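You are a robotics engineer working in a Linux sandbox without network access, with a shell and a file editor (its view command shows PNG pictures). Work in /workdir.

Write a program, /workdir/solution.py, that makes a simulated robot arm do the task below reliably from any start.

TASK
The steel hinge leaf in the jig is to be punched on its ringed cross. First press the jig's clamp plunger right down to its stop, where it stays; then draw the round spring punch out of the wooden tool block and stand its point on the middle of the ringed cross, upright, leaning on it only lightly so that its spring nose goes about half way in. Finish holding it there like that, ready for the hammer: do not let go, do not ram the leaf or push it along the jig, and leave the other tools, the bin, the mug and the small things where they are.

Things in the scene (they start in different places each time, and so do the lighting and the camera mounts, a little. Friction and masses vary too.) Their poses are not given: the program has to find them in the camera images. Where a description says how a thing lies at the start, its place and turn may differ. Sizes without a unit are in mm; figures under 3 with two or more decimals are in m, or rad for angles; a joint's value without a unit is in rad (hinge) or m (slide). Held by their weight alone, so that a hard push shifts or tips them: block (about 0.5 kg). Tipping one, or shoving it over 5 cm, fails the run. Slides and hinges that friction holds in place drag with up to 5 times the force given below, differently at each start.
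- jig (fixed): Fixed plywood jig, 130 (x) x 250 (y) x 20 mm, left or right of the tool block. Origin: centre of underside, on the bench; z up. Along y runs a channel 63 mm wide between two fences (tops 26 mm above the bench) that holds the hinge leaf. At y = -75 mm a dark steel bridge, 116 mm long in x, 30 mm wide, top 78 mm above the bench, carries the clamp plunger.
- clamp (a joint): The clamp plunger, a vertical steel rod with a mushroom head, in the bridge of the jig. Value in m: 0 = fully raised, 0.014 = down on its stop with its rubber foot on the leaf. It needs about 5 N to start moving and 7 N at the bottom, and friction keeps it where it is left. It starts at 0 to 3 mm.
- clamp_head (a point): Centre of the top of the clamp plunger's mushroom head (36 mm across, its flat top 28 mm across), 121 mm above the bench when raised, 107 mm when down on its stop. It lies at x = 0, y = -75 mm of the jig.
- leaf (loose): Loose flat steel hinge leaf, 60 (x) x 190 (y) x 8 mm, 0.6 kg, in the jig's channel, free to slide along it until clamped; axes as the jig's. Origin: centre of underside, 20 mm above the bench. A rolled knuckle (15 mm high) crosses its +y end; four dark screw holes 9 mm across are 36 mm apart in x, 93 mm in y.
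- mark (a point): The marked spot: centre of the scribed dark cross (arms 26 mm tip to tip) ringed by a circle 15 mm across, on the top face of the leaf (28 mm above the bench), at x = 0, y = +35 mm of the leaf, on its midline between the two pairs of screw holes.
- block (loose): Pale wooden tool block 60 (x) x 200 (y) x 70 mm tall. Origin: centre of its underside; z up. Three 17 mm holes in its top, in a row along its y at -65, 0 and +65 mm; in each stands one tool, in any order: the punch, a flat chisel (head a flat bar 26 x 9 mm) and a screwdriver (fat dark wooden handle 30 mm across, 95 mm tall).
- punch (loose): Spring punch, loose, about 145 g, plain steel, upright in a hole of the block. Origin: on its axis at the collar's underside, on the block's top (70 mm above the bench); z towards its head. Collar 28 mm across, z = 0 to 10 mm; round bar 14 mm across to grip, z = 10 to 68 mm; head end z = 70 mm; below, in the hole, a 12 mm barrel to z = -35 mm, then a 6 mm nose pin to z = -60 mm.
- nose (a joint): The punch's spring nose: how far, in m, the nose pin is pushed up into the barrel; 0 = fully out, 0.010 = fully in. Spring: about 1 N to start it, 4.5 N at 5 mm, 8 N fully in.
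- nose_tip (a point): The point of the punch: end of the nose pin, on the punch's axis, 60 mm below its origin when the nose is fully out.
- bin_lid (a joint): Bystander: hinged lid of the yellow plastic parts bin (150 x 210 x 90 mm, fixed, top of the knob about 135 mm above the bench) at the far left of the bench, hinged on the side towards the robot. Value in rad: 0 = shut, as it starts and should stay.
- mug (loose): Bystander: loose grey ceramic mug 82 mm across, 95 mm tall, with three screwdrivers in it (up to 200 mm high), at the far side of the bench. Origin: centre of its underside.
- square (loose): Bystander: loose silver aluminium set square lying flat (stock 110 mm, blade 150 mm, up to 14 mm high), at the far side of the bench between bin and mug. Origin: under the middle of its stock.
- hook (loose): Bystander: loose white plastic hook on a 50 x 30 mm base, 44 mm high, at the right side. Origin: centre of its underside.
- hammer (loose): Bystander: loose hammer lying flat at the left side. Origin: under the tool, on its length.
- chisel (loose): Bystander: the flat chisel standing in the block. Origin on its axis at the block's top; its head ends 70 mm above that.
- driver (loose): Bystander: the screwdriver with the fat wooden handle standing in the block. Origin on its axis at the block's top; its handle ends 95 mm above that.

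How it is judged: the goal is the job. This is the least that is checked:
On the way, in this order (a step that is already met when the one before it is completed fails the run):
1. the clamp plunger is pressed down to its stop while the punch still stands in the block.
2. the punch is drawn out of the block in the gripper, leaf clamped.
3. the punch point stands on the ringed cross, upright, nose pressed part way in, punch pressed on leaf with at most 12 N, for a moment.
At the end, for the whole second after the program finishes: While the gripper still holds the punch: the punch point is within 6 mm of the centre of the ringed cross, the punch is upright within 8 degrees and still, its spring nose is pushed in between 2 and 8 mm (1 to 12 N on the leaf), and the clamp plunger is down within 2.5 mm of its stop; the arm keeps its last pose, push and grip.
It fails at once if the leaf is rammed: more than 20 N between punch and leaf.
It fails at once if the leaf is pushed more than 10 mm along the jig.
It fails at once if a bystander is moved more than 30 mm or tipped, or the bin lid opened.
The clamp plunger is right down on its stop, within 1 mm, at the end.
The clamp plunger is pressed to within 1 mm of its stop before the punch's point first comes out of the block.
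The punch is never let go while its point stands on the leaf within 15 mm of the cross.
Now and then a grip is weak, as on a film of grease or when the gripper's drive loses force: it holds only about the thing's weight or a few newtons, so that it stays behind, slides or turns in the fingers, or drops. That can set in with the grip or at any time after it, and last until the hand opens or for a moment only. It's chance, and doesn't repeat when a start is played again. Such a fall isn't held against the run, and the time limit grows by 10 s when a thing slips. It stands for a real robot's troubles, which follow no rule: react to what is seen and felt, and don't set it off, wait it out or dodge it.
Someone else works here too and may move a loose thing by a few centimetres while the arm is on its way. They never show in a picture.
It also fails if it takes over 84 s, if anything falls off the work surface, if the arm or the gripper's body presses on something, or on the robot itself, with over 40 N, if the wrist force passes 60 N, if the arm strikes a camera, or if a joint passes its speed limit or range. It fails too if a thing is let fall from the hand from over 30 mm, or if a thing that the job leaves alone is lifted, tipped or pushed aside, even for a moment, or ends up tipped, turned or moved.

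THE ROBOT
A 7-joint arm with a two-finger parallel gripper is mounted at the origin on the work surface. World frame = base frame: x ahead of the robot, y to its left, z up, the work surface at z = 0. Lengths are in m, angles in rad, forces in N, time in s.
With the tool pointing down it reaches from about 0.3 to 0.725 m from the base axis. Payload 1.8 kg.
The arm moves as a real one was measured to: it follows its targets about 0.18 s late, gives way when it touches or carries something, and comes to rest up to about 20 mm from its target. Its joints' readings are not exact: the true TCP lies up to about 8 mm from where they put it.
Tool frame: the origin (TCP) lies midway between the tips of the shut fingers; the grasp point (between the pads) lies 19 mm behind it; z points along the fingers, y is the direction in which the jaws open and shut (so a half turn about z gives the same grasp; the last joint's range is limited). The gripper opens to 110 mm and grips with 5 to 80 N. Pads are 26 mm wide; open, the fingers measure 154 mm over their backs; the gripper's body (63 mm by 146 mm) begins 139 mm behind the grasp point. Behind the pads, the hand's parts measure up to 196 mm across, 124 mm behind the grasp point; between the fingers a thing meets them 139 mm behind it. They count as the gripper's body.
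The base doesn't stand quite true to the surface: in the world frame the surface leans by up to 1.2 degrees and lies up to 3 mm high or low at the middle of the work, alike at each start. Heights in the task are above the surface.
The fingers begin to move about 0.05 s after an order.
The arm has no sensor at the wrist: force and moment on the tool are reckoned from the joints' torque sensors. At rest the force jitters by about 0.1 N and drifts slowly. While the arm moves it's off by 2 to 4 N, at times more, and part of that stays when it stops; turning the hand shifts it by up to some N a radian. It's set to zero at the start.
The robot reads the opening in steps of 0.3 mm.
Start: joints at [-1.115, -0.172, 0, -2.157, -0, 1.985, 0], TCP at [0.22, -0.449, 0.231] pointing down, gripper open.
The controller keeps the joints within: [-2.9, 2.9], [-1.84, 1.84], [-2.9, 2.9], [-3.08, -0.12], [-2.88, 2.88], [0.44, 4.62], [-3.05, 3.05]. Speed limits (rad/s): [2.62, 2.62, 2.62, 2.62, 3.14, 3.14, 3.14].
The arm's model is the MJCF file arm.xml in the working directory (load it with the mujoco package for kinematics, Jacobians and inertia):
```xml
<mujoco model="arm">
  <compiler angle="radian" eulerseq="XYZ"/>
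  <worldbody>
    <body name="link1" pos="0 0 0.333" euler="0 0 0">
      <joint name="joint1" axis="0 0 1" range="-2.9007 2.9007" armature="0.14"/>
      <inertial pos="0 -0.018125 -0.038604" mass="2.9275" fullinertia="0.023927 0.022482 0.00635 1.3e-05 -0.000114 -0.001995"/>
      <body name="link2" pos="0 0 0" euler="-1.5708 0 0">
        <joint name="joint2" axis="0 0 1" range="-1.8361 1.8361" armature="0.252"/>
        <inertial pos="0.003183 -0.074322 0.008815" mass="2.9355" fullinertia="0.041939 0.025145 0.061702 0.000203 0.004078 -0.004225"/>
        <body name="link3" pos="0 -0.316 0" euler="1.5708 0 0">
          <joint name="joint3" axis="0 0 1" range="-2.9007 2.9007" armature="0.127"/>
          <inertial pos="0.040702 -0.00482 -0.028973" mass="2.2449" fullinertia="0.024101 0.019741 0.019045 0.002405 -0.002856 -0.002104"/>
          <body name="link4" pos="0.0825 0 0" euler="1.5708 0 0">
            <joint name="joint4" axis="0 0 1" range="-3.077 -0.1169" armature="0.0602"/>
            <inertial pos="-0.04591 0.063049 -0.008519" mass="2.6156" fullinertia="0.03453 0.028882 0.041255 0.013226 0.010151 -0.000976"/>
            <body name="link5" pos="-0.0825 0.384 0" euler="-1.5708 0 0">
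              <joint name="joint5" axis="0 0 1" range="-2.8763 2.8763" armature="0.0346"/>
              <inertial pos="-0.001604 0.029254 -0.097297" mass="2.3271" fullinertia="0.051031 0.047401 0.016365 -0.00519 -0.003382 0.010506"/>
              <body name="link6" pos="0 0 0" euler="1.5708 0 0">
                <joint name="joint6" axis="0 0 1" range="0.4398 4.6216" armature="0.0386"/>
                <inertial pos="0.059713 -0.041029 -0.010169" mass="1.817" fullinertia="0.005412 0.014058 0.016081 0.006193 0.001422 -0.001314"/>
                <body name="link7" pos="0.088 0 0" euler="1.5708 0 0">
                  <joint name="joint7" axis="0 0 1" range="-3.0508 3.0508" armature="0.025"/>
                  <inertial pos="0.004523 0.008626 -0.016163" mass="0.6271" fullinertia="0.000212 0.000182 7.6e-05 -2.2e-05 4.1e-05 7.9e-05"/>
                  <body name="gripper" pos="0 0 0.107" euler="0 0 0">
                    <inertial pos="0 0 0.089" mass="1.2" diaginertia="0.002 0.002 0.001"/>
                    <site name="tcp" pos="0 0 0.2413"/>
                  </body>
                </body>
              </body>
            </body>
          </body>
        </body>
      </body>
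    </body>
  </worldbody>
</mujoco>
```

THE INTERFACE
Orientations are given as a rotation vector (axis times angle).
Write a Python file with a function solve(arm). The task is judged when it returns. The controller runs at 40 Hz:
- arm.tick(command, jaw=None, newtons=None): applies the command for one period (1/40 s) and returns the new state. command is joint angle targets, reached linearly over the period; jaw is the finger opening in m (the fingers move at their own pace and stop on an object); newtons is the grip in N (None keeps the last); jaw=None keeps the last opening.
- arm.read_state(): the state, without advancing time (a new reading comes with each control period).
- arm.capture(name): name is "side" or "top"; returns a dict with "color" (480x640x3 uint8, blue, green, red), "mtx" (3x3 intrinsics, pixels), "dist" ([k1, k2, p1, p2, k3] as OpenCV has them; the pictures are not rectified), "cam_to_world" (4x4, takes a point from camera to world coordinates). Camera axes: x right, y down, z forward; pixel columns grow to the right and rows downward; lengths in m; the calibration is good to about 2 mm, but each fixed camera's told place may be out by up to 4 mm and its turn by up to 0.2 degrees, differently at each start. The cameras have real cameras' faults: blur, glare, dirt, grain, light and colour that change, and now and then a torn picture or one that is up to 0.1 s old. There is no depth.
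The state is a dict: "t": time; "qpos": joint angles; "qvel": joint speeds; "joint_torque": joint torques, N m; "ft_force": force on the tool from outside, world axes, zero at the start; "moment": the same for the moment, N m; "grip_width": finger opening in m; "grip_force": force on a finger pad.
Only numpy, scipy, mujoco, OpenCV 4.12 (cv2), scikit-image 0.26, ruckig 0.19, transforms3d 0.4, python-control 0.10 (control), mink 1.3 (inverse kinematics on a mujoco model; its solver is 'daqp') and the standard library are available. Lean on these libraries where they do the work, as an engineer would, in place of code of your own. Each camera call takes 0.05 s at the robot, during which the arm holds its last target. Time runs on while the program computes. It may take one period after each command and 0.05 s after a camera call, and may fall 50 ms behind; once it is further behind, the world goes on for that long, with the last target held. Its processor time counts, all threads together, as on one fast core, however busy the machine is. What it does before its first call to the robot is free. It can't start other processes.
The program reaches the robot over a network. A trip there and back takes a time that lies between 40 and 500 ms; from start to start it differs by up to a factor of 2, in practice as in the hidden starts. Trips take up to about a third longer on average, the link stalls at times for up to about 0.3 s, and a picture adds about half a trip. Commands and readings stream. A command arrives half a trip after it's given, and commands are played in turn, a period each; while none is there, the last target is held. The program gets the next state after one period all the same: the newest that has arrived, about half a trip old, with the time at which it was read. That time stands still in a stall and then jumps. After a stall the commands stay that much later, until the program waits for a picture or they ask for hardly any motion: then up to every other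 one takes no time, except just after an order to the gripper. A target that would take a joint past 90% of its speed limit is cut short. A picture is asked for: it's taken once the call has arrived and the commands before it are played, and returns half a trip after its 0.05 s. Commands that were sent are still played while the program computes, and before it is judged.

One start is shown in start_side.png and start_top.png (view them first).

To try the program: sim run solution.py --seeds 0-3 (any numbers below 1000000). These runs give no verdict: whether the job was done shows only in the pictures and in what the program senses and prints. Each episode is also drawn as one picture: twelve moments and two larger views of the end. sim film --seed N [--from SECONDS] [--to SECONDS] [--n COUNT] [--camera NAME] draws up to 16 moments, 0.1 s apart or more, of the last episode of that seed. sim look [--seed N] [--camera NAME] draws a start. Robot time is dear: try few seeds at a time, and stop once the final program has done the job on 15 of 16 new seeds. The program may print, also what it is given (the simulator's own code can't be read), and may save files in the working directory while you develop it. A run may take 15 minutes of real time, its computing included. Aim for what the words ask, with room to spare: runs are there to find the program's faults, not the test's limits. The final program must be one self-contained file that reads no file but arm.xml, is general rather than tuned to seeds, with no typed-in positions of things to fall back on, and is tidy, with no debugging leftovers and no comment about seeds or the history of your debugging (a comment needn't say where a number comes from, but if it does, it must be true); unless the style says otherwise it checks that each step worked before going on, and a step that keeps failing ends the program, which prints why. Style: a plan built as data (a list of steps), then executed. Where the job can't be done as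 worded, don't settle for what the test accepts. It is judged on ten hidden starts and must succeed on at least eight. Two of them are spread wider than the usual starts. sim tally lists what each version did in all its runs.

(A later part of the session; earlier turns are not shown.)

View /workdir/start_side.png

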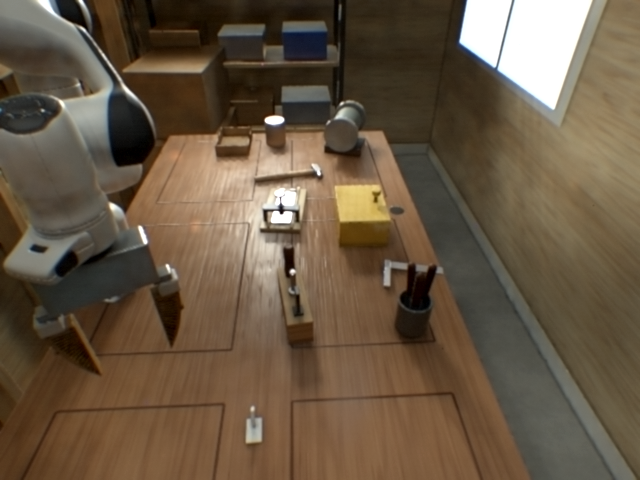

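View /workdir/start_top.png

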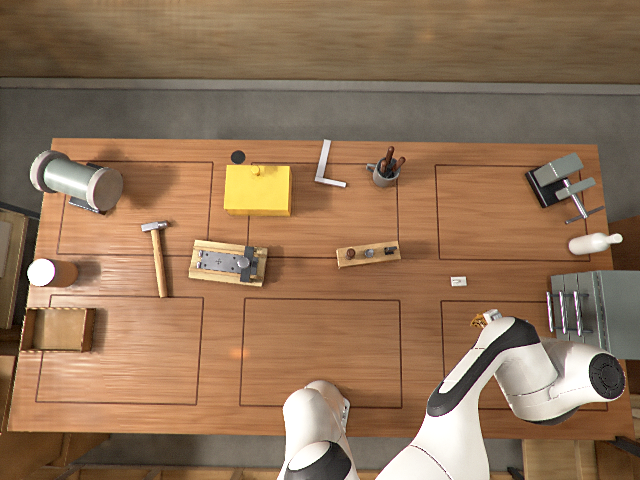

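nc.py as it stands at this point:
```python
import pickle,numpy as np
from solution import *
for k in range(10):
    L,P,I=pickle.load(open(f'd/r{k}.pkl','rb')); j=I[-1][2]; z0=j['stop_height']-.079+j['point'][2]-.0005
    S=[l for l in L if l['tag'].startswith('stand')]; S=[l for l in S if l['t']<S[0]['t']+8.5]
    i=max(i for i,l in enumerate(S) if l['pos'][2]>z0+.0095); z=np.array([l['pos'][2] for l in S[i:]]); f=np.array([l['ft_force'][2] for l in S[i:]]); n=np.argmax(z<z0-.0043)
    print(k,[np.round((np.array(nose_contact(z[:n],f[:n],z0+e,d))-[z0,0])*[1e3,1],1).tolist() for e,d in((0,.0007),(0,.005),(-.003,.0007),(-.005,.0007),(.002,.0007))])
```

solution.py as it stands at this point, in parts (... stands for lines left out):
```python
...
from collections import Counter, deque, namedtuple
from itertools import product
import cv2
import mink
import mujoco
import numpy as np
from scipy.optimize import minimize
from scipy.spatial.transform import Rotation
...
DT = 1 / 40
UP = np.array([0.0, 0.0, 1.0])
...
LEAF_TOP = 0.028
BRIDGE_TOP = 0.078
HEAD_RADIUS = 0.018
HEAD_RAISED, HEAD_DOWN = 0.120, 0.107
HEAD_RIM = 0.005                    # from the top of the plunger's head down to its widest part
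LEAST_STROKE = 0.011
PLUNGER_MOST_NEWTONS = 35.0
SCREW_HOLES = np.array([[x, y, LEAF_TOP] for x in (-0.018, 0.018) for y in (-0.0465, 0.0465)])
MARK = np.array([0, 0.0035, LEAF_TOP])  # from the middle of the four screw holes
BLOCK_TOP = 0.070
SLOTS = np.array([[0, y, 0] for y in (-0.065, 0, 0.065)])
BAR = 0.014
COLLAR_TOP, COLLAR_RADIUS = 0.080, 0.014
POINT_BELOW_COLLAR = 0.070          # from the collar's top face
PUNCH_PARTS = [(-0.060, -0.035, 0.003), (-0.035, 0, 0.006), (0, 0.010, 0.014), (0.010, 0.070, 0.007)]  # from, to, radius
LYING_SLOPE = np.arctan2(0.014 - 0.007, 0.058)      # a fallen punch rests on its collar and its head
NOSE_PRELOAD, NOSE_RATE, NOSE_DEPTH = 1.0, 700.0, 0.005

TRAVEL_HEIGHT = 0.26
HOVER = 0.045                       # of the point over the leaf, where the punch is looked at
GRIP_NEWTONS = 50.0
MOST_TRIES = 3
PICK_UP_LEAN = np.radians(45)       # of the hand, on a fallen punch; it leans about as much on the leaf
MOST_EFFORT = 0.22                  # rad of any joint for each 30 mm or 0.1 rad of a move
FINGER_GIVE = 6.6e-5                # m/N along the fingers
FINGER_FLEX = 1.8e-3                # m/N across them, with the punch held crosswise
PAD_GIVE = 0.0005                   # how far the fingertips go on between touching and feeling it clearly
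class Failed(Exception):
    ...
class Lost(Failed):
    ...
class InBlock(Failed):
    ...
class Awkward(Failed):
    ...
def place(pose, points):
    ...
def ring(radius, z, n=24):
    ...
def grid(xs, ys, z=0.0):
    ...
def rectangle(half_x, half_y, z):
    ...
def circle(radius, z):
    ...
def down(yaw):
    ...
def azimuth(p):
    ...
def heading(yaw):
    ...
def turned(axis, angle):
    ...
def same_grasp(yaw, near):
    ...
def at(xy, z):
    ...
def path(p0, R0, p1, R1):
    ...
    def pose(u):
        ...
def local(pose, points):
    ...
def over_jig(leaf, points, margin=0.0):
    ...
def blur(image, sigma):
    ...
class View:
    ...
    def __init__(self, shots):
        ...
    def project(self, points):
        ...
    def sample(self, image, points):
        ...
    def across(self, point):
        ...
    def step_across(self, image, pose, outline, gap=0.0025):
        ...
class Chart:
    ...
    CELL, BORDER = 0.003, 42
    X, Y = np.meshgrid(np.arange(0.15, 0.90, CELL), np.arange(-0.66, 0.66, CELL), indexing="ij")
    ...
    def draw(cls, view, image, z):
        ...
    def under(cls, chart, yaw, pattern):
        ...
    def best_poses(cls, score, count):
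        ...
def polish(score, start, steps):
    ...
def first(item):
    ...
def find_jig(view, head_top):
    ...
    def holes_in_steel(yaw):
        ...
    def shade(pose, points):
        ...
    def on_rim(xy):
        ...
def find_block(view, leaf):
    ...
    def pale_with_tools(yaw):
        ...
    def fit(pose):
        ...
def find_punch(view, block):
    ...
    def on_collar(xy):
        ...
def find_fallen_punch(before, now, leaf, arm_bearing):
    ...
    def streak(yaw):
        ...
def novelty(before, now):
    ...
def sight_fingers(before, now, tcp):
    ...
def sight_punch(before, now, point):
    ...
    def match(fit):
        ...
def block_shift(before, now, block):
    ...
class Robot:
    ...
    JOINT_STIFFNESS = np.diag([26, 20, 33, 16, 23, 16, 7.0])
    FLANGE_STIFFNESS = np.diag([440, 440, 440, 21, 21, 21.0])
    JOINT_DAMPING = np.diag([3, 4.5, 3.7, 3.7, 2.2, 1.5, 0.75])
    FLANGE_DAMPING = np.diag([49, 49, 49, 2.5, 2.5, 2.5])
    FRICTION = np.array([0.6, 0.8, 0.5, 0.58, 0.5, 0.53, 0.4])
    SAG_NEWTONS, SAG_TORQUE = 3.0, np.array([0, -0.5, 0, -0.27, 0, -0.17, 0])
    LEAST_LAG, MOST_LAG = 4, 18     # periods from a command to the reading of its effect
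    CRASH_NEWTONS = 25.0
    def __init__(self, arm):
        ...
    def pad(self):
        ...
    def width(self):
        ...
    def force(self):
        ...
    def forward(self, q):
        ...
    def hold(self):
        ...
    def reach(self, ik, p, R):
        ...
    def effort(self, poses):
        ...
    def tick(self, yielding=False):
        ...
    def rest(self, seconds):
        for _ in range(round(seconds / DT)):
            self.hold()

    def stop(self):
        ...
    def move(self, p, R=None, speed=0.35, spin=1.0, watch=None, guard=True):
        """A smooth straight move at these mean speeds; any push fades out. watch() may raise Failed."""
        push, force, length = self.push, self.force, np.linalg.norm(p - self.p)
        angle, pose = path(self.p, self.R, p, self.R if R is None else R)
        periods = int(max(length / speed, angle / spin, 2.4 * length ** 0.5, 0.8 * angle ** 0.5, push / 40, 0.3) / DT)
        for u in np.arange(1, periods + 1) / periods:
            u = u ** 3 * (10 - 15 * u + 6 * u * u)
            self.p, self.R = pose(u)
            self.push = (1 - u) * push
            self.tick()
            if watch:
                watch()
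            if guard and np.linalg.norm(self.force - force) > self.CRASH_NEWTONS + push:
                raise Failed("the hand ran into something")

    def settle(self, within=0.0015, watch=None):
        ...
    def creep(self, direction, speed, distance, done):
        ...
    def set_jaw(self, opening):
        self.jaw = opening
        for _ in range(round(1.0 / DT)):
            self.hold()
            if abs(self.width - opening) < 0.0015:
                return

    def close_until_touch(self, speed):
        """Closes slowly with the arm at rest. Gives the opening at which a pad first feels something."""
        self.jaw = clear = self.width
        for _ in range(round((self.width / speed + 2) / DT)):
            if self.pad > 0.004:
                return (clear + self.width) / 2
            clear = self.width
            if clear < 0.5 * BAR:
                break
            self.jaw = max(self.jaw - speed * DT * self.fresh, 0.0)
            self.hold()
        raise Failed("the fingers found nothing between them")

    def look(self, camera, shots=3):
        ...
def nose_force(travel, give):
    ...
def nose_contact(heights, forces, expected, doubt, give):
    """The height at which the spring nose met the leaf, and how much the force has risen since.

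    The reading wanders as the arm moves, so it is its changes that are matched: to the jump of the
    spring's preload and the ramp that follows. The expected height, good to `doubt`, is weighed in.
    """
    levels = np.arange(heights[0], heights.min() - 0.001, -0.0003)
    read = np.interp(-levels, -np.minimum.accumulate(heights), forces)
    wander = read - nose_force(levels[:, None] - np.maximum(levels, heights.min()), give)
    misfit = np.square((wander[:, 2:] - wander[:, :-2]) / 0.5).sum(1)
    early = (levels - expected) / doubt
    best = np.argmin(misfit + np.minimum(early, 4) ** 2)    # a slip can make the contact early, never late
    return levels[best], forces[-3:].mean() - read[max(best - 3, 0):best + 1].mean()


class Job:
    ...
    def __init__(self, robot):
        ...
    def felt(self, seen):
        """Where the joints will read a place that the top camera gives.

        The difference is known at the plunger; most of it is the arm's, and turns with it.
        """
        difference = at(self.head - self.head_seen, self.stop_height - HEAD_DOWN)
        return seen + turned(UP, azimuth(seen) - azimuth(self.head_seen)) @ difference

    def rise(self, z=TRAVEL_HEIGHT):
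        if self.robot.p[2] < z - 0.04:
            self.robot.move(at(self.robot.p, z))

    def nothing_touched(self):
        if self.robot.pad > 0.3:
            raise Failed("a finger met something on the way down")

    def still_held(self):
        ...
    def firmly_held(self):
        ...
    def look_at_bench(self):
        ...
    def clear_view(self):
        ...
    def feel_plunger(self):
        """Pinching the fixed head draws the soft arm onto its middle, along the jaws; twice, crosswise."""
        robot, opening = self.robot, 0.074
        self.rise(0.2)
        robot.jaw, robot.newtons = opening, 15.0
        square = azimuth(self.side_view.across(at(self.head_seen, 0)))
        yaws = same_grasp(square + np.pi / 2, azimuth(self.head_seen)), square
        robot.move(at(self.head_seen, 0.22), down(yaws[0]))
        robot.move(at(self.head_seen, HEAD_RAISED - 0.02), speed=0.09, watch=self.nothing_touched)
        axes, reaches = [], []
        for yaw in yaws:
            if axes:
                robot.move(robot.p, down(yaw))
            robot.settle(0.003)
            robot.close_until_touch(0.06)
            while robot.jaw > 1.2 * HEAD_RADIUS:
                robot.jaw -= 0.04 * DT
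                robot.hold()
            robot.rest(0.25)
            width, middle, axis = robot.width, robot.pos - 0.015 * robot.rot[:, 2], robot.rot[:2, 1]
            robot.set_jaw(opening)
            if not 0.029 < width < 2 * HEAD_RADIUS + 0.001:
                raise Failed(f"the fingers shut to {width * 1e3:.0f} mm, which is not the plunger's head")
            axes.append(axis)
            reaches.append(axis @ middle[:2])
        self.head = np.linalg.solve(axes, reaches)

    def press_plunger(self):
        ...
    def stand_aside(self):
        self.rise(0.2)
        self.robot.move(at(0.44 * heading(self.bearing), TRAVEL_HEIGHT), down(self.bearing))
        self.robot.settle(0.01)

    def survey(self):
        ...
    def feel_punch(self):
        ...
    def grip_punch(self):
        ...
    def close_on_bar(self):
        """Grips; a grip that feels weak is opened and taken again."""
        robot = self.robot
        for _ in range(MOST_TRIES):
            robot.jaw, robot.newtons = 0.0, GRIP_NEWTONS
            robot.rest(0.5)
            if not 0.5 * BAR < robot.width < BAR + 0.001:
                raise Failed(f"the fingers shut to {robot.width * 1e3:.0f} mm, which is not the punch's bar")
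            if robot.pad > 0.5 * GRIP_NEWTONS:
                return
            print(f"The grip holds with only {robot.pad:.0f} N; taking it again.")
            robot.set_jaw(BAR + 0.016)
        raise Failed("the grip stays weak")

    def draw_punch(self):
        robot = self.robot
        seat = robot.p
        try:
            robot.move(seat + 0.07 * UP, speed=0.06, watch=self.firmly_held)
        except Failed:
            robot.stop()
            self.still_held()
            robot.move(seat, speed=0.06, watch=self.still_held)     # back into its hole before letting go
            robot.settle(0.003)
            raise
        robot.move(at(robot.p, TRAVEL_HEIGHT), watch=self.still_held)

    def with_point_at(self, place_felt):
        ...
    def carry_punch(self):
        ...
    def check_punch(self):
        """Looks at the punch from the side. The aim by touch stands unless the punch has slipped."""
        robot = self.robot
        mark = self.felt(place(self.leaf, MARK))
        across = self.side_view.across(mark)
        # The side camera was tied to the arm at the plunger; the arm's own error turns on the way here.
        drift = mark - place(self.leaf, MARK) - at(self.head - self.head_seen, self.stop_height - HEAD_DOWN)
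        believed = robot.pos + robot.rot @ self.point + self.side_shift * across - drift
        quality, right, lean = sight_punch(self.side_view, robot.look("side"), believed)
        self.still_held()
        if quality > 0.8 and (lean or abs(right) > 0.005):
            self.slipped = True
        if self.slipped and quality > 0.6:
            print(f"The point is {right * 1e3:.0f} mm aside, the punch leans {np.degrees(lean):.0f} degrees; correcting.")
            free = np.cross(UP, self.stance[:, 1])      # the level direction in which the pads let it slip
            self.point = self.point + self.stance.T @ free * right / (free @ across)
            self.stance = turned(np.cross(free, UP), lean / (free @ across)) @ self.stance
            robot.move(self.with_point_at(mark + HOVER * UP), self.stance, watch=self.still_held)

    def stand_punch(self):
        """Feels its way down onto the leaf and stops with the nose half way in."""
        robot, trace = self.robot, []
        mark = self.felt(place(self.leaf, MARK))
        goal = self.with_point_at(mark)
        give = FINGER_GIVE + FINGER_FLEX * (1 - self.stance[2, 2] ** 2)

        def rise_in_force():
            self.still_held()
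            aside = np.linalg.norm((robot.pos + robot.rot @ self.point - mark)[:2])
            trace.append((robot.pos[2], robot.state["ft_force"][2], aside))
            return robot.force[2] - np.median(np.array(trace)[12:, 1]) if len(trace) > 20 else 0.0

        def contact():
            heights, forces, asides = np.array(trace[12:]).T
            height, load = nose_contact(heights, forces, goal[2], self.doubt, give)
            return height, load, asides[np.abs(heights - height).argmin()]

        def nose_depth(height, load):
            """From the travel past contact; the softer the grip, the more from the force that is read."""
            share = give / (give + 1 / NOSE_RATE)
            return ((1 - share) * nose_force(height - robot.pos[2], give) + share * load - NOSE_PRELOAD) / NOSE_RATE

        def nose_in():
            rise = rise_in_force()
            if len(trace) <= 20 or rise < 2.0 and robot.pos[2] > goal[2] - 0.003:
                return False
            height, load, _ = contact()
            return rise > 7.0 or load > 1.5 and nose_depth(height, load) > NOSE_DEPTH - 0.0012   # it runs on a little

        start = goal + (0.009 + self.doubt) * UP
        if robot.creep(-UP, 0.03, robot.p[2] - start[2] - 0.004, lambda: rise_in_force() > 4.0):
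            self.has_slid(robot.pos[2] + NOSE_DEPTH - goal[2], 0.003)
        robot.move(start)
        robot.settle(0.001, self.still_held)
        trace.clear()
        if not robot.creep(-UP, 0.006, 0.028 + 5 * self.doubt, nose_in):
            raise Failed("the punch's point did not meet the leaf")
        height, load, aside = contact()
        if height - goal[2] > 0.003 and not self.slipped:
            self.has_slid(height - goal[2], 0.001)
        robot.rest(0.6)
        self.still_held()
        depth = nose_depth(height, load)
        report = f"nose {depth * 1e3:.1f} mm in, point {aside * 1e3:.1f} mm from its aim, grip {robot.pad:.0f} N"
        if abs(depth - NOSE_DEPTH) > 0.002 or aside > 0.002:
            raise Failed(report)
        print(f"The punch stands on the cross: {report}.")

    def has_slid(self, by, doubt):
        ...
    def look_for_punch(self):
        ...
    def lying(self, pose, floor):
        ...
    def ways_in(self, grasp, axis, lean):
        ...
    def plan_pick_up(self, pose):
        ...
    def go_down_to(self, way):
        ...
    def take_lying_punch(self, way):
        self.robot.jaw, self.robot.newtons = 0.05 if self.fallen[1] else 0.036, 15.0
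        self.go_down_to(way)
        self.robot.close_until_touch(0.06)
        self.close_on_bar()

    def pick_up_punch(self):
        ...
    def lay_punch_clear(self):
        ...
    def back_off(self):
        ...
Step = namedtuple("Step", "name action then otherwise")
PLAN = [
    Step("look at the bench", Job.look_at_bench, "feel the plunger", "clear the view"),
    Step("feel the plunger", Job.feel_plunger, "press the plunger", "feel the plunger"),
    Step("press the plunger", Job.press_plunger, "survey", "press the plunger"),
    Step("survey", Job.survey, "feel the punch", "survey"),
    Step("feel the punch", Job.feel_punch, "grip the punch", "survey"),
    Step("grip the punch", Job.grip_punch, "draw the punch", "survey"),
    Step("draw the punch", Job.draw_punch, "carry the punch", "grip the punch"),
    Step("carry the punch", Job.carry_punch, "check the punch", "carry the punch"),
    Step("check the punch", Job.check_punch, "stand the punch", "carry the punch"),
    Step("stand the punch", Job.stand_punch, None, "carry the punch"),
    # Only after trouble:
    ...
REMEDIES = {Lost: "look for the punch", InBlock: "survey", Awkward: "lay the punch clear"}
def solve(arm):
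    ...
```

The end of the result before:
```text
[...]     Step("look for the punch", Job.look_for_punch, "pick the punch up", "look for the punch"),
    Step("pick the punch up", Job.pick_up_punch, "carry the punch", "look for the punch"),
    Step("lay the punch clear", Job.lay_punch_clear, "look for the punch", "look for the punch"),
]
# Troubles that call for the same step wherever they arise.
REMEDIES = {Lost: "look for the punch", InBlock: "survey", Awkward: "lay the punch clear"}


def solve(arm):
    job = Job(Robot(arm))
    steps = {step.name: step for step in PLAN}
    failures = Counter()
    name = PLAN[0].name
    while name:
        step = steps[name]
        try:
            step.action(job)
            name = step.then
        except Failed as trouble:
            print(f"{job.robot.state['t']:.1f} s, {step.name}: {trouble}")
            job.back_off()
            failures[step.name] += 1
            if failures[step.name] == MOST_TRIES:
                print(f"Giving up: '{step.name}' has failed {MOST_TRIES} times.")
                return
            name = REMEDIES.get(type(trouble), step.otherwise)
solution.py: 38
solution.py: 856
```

```bash
cd /workdir; python - <<'E'
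exec(open('ed.py').read())
rep('''        for _ in range(round(seconds / DT)):
            self.hold()
''','''        self.rest_until(lambda: False, seconds)

    def rest_until(self, done, seconds):
        """Holds the last command until done() holds, or for this long; stalls of the link do not count."""
        while seconds > 0 and not done():
            self.hold()
            seconds -= DT * self.fresh
''')
between("        for _ in range(round(1.0 / DT)):","\n    def close_until_touch","        self.rest_until(lambda: abs(self.width - opening) < 0.0015, 1.0)\n")
rep("            robot.rest(0.5)\n            if not 0.5 * BAR","            robot.rest_until(lambda: robot.width < BAR + 0.001, 1.0)\n            robot.rest(0.35)\n            if not 0.5 * BAR")
rep("            robot.rest(0.25)\n","            robot.rest_until(lambda: robot.width < 2 * HEAD_RADIUS - 0.002, 0.6)\n            robot.rest(0.2)\n")
rep('''        periods = int(max(length / speed, angle / spin, 2.4 * length ** 0.5, 0.8 * angle ** 0.5, push / 40, 0.3) / DT)
''','''        swing = np.linalg.norm((p - self.p)[:2]) / np.linalg.norm((p + self.p)[:2] / 2)     # about the base
        seconds = max(length / speed, angle / spin, swing / 0.9, 2.4 * length ** 0.5, 0.8 * angle ** 0.5, push / 40)
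        periods = int(max(seconds, 0.3) / DT)
''')
rep('''    early = (levels - expected) / doubt
    best = np.argmin(misfit + np.minimum(early, 4) ** 2)    # a slip can make the contact early, never late
''','''    surprise = np.minimum(abs(levels - expected) / doubt, 4) ** 2     # capped: after a slip it can be anywhere
    best = np.argmin(misfit + surprise)
''')
rep('''    def rise(self, z=TRAVEL_HEIGHT):
        if self.robot.p[2] < z - 0.04:
            self.robot.move(at(self.robot.p, z))
''','''    def rise(self):
        """Straight up, clear of the tools and the jig."""
        if self.robot.p[2] < 0.18:
            self.robot.move(at(self.robot.p, 0.2))
''')
s=s.replace("self.rise(0.2)","self.rise()")
rep('''PUNCH_PARTS = [(-0.060, -0.035, 0.003), (-0.035, 0, 0.006), (0, 0.010, 0.014), (0.010, 0.070, 0.007)]  # from, to, radius
''','''# Nose pin, barrel, collar and bar: from, to (along the axis) and radius.
PUNCH_PARTS = [(-0.060, -0.035, 0.003), (-0.035, 0, 0.006), (0, 0.010, 0.014), (0.010, 0.070, 0.007)]
''')
rep('''print(f"The point is {right * 1e3:.0f} mm aside, the punch leans {np.degrees(lean):.0f} degrees; correcting.")''','''print(f"Correcting for a point {right * 1e3:.0f} mm aside and a lean of {np.degrees(lean):.0f} degrees.")''')
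rep('''        if robot.creep(-UP, 0.03, robot.p[2]''','''        # Quickly at first; the leaf is met this early only if the punch has slid down.
        if robot.creep(-UP, 0.03, robot.p[2]''')
rep('''    def draw_punch(self):
''','''    def draw_punch(self):
        """Straight up out of the block. If the grip weakens meanwhile, the punch is put back."""
''')
rep("     # back into its hole before letting go","")
rep("        self.robot.jaw, self.robot.newtons = 0.05 if self.fallen[1] else 0.036, 15.0\n","        on_jig = self.fallen[1] > 0     # steel on steel is seen less exactly\n        self.robot.jaw, self.robot.newtons = 0.05 if on_jig else 0.036, 15.0\n")
s=s.replace("\n\n\n\n","\n\n\n")
save()
E
sed -i 's/z0+e,d)/z0+e,d,6.6e-5)/' nc.py; python nc.py | cut -c1-60; awk 'length>120' solution.py; grep -n "print(" solution.py; sim run solution.py --seeds 200-207 | grep -v "printed:"
```

```text
0 [[-0.4, 3.9], [-0.4, 3.9], [-0.4, 3.9], [-0.4, 3.9], [1.7,
1 [[-0.1, 3.8], [-0.1, 3.8], [-2.8, 2.1], [-3.1, 1.9], [0.2,
2 [[-0.3, 4.1], [-0.3, 4.1], [-0.3, 4.1], [-0.3, 4.1], [-0.3
3 [[-0.4, 3.4], [-3.1, 2.0], [-3.1, 2.0], [-3.1, 2.0], [1.4,
4 [[-0.8, 4.0], [-0.8, 4.0], [-0.8, 4.0], [-0.8, 4.0], [-0.8
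5 [[0.2, 2.9], [0.2, 2.9], [0.2, 2.9], [-4.9, -0.2], [0.2, 2
6 [[0.2, 4.4], [0.2, 4.4], [0.2, 4.4], [0.2, 4.4], [0.2, 4.4
7 [[0.1, 4.0], [-0.2, 3.8], [-3.2, 1.4], [-0.2, 3.8], [0.1, 
8 [[0.5, 2.9], [0.5, 2.9], [-2.2, 1.4], [-4.9, 0.1], [0.5, 2
9 [[-0.3, 3.3], [-0.3, 3.3], [-3.3, 0.9], [-5.1, -0.2], [-0.
822:            print(f"The grip holds with only {robot.pad:.0f} N; taking it again.")
864:            print(f"Correcting for a point {right * 1e3:.0f} mm aside and a lean of {np.degrees(lean):.0f} degrees.")
918:        print(f"The punch stands on the cross: {report}.")
1075:            print(f"{job.robot.state['t']:.1f} s, {step.name}: {trouble}")
1079:                print(f"Giving up: '{step.name}' has failed {MOST_TRIES} times.")
seed 200: ran (48.58 s, 0.68 s of it while the program computed)
  peaks (forces smoothed over 0.04 s; joint_speed as a share of its limit): {'wrist_N': 20.47, 'joint_speed': 0.65}
    The punch stands on the cross: nose 4.7 mm in, point 0.7 mm from its aim, grip 50 N.
seed 201: ran (48.04 s, 0.61 s of it while the program computed)
  peaks (forces smoothed over 0.04 s; joint_speed as a share of its limit): {'wrist_N': 19.38, 'joint_speed': 0.66}
    The punch stands on the cross: nose 4.7 mm in, point 0.2 mm from its aim, grip 50 N.
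seed 202: ran (47.2 s, 0.61 s of it while the program computed)
  peaks (forces smoothed over 0.04 s; joint_speed as a share of its limit): {'wrist_N': 18.75, 'joint_speed': 0.65}
    The punch stands on the cross: nose 4.7 mm in, point 0.5 mm from its aim, grip 25 N.
seed 203: ran (51.4 s, 0.68 s of it while the program computed)
  peaks (forces smoothed over 0.04 s; joint_speed as a share of its limit): {'wrist_N': 22.45, 'joint_speed': 0.66}
    The grip holds with only 9 N; taking it again.
    The punch stands on the cross: nose 5.1 mm in, point 0.3 mm from its aim, grip 50 N.
seed 204: ran (51.53 s, 0.65 s of it while the program computed)
  peaks (forces smoothed over 0.04 s; joint_speed as a share of its limit): {'wrist_N': 13.3, 'joint_speed': 0.64}
    34.2 s, draw the punch: the grip is weak
    The punch stands on the cross: nose 5.0 mm in, point 0.7 mm from its aim, grip 50 N.
seed 205: ran (47.68 s, 0.54 s of it while the program computed)
  peaks (forces smoothed over 0.04 s; joint_speed as a share of its limit): {'wrist_N': 18.49, 'joint_speed': 0.67}
    The punch stands on the cross: nose 4.7 mm in, point 0.7 mm from its aim, grip 50 N.
seed 206: ran (47.69 s, 0.42 s of it while the program computed)
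  peaks (forces smoothed over 0.04 s; joint_speed as a share of its limit): {'wrist_N': 12.27, 'joint_speed': 0.64}
    The punch stands on the cross: nose 4.8 mm in, point 0.9 mm from its aim, grip 50 N.
seed 207: ran (46.83 s, 0.64 s of it while the program computed)
  peaks (forces smoothed over 0.04 s; joint_speed as a share of its limit): {'wrist_N': 23.21, 'joint_speed': 0.66}
    The punch stands on the cross: nose 4.6 mm in, point 0.3 mm from its aim, grip 51 N.
seed 200 drawn, picture: /workdir/pics/film_84_200.png
seed 201 drawn, picture: /workdir/pics/film_84_201.png
seed 202 drawn, picture: /workdir/pics/film_84_202.png
seed 203 drawn, picture: /workdir/pics/film_84_203.png
seed 204 drawn, picture: /workdir/pics/film_84_204.png
seed 205 drawn, picture: /workdir/pics/film_84_205.png
seed 206 drawn, picture: /workdir/pics/film_84_206.png
seed 207 drawn, picture: /workdir/pics/film_84_207.png
8 run
```

```bash
cd /workdir; cat > ends.py <<'E'
import cv2,sys,glob,numpy as np
R=[]
for s in sys.argv[1:]:
    im=cv2.imread(sorted(glob.glob(f'pics/film_*_{s}.png'))[-1])[675:,600:]
    c=cv2.resize(im[110:370,200:400],None,fx=2.2,fy=2.2,interpolation=cv2.INTER_CUBIC); cv2.putText(c,s,(5,20),0,.7,(0,255,0),2); R.append(c)
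cv2.imwrite('T.png',np.vstack([np.hstack(R[i:i+4]) for i in range(0,len(R),4)]))
E
python ends.py 200 201 202 203 204 205 206 207; sim film --seed 202 --from 32 --to 47.2 --n 12 --camera side
```

View /workdir/T.png

```text
picture: /workdir/pics/part_0_202.png
```

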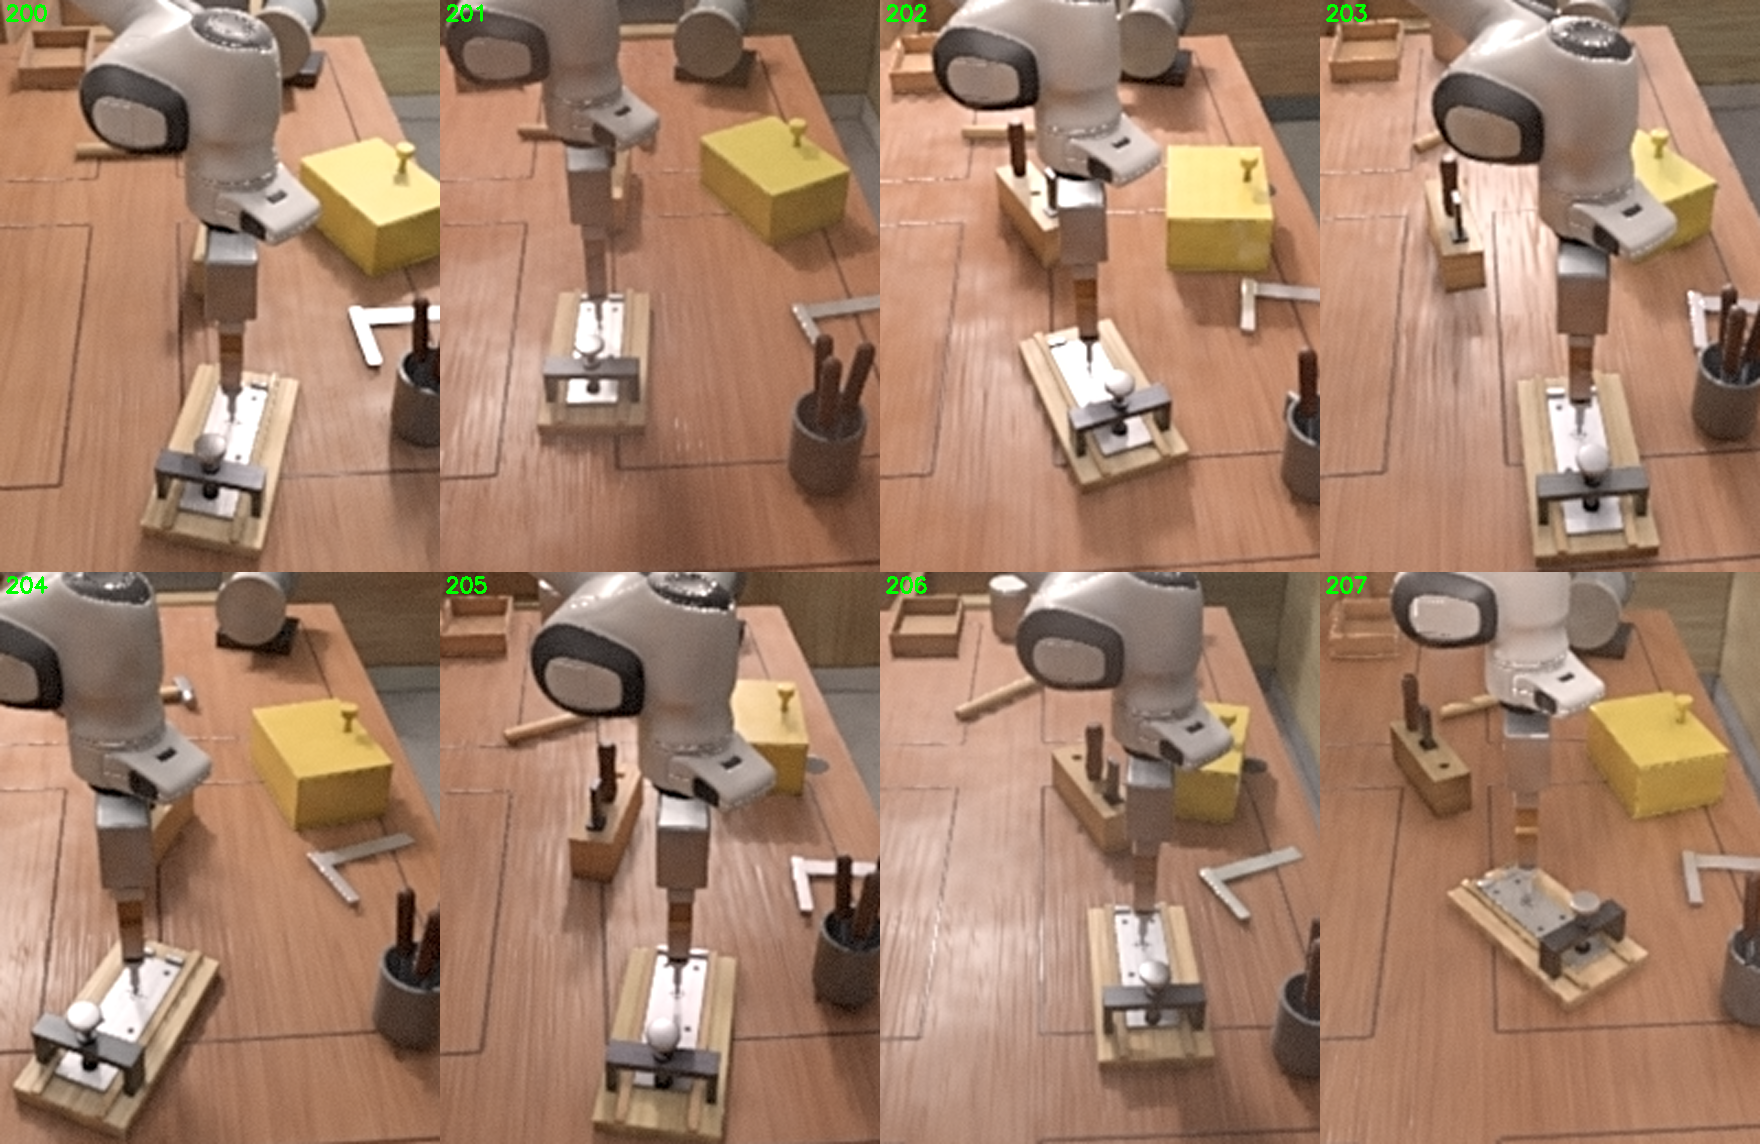

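```bash
cd /workdir; sim run solution.py --seeds 208-215 | grep -v "printed:\|drawn,"; python ends.py 208 209 210 211 212 213 214 215; sim tally
```

View /workdir/T.png

```text
seed 208: ran (44.61 s, 0.75 s of it while the program computed)
  peaks (forces smoothed over 0.04 s; joint_speed as a share of its limit): {'wrist_N': 13.48, 'joint_speed': 0.67}
    The punch stands on the cross: nose 5.1 mm in, point 0.4 mm from its aim, grip 50 N.
seed 209: ran (47.66 s, 0.73 s of it while the program computed)
  peaks (forces smoothed over 0.04 s; joint_speed as a share of its limit): {'wrist_N': 12.94, 'joint_speed': 0.65}
    The punch stands on the cross: nose 5.2 mm in, point 0.3 mm from its aim, grip 50 N.
seed 210: ran (47.28 s, 0.68 s of it while the program computed)
  peaks (forces smoothed over 0.04 s; joint_speed as a share of its limit): {'wrist_N': 13.3, 'joint_speed': 0.66}
    The punch stands on the cross: nose 5.0 mm in, point 0.7 mm from its aim, grip 50 N.
seed 211: ran (46.64 s, 0.64 s of it while the program computed)
  peaks (forces smoothed over 0.04 s; joint_speed as a share of its limit): {'wrist_N': 18.8, 'joint_speed': 0.67}
    The punch stands on the cross: nose 5.3 mm in, point 0.6 mm from its aim, grip 50 N.
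seed 212: ran (48.29 s, 0.77 s of it while the program computed)
  peaks (forces smoothed over 0.04 s; joint_speed as a share of its limit): {'wrist_N': 13.17, 'joint_speed': 0.64}
    The punch stands on the cross: nose 5.1 mm in, point 0.5 mm from its aim, grip 50 N.
seed 213: ran (44.21 s, 0.96 s of it while the program computed)
  peaks (forces smoothed over 0.04 s; joint_speed as a share of its limit): {'wrist_N': 13.74, 'joint_speed': 0.63}
    The punch stands on the cross: nose 4.8 mm in, point 0.2 mm from its aim, grip 50 N.
seed 214: ran (48.4 s, 0.62 s of it while the program computed)
  peaks (forces smoothed over 0.04 s; joint_speed as a share of its limit): {'wrist_N': 11.3, 'joint_speed': 0.65}
    The punch stands on the cross: nose 5.1 mm in, point 0.5 mm from its aim, grip 50 N.
seed 215: ran (48.23 s, 0.7 s of it while the program computed)
  peaks (forces smoothed over 0.04 s; joint_speed as a share of its limit): {'wrist_N': 22.97, 'joint_speed': 0.65}
    The grip holds with only 10 N; taking it again.
    The punch stands on the cross: nose 4.6 mm in, point 0.7 mm from its aim, grip 50 N.
8 run
versions 1-2: 38 runs
version 3, x.py: 2 runs, on seeds 1-2; peak wrist force 40 N, highest fall 0 mm, largest shift of a thing to be left alone 0 mm
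version 4, x.py: 2 runs, on seeds 1-2; peak wrist force 24 N, highest fall 0 mm, largest shift of a thing to be left alone 8 mm
version 5, x.py: 2 runs, on seeds 1-2; peak wrist force 22 N, highest fall 0 mm, largest shift of a thing to be left alone 0 mm
version 6, x.py: 8 runs, on seeds 3-10; peak wrist force 23 N, highest fall 0 mm, largest shift of a thing to be left alone 0 mm
version 7, x.py: 4 runs, on seeds 11-14; peak wrist force 17 N, highest fall 0 mm, largest shift of a thing to be left alone 0 mm
version 8, x.py: 6 runs, on seeds 6,12,15-18; peak wrist force 19 N, highest fall 0 mm, largest shift of a thing to be left alone 0 mm
version 9, x.py: 3 runs, on seeds 15-16,19; peak wrist force 14 N, highest fall 137 mm, largest shift of a thing to be left alone 0 mm
version 10, x.py: 3 runs, on seeds 15-16,19; peak wrist force 20 N, highest fall 137 mm, largest shift of a thing to be left alone 0 mm
version 11, x.py: 3 runs, on seeds 15,20-21; peak wrist force 25 N, highest fall 129 mm, largest shift of a thing to be left alone 2 mm
version 12, x.py: 4 runs, on seeds 105-106,110,116; peak wrist force 20 N, highest fall 0 mm, largest shift of a thing to be left alone 0 mm
version 13, x.py: 1 runs, on seeds 0; peak wrist force 14 N, highest fall 0 mm, largest shift of a thing to be left alone 0 mm
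version 14, solution.py as it stands: 16 runs, on seeds 200-215; peak wrist force 23 N, highest fall 0 mm, largest shift of a thing to be left alone 0 mm
```

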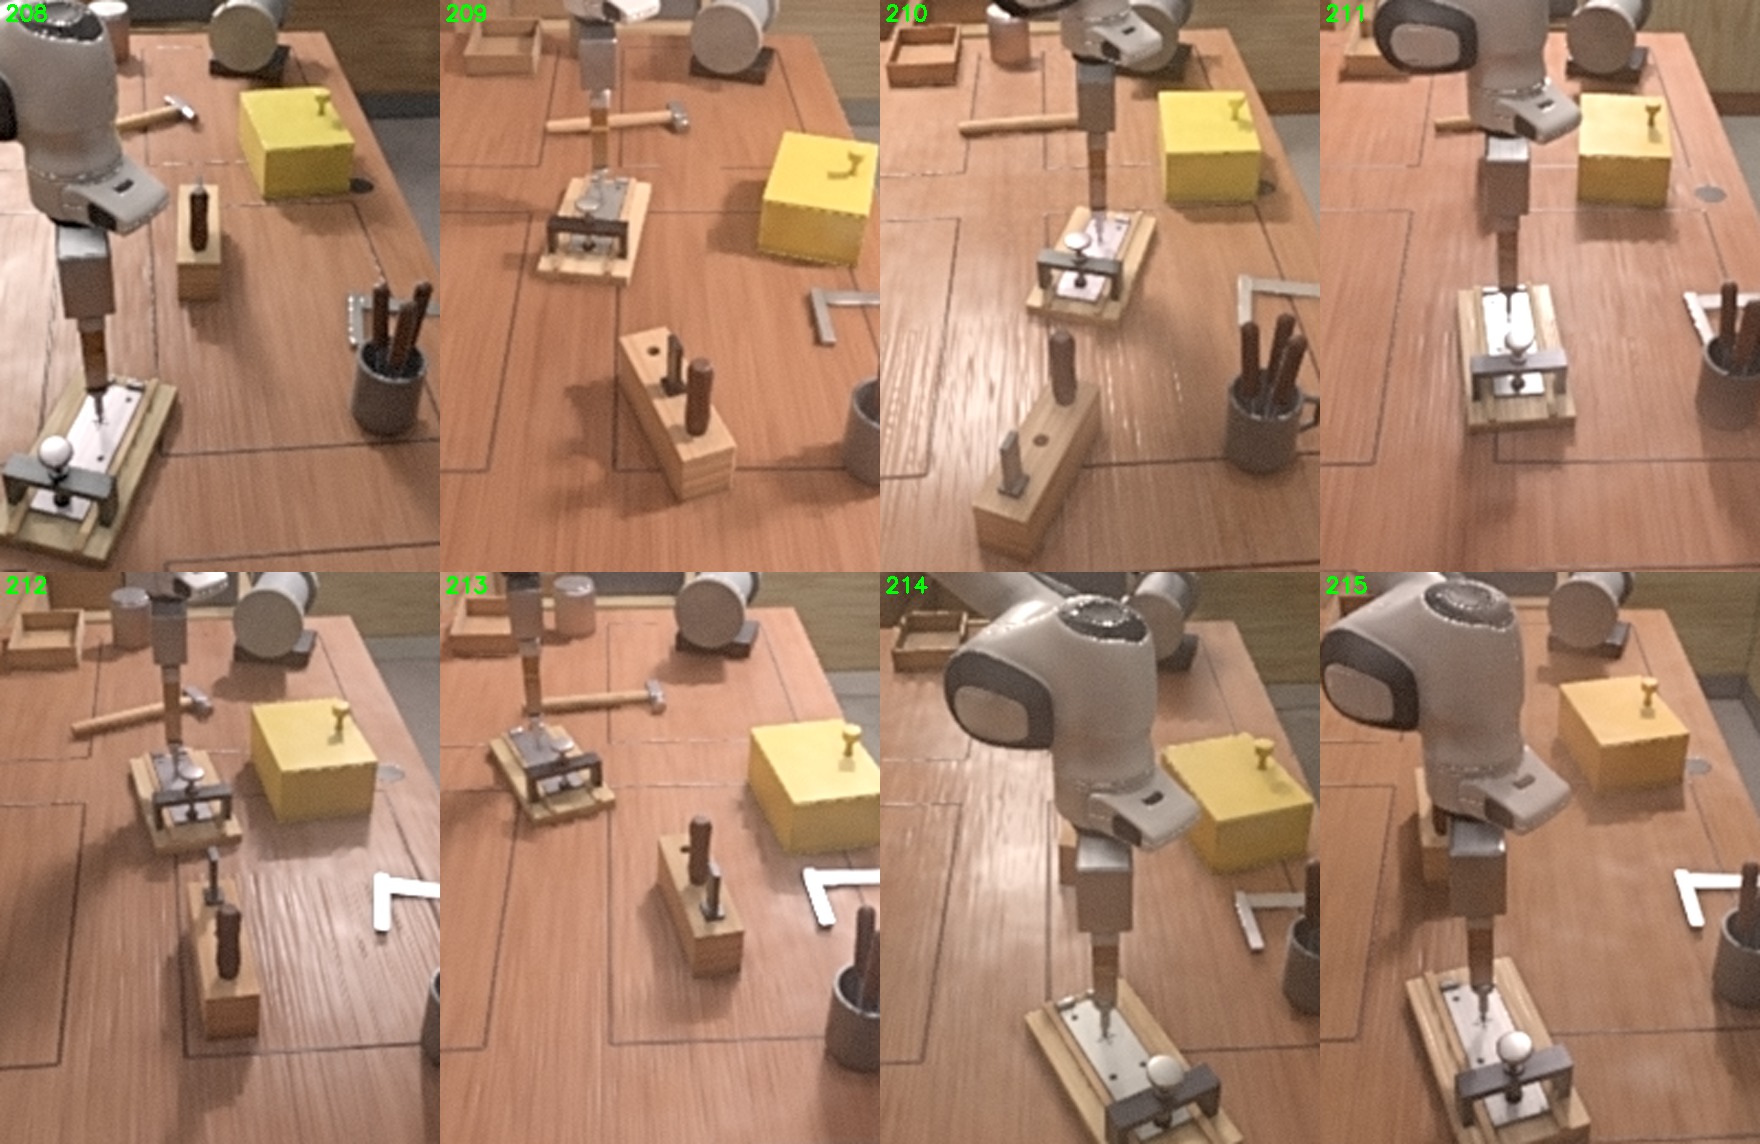

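```bash
cd /workdir; mkdir -p dev_files; for f in *.py *.sh T.png S.png P.png d; do [ "$f" != solution.py ] && mv "$f" dev_files/; done; rm -rf __pycache__; ls; grep -n -i "seed\|pickle\|open(\|debug" solution.py; sim tally | tail -1
```

```text
arm.xml
dev_files
pics
solution.py
start_side.png
start_top.png
version 14, solution.py as it stands: 16 runs, on seeds 200-215; peak wrist force 23 N, highest fall 0 mm, largest shift of a thing to be left alone 0 mm
```

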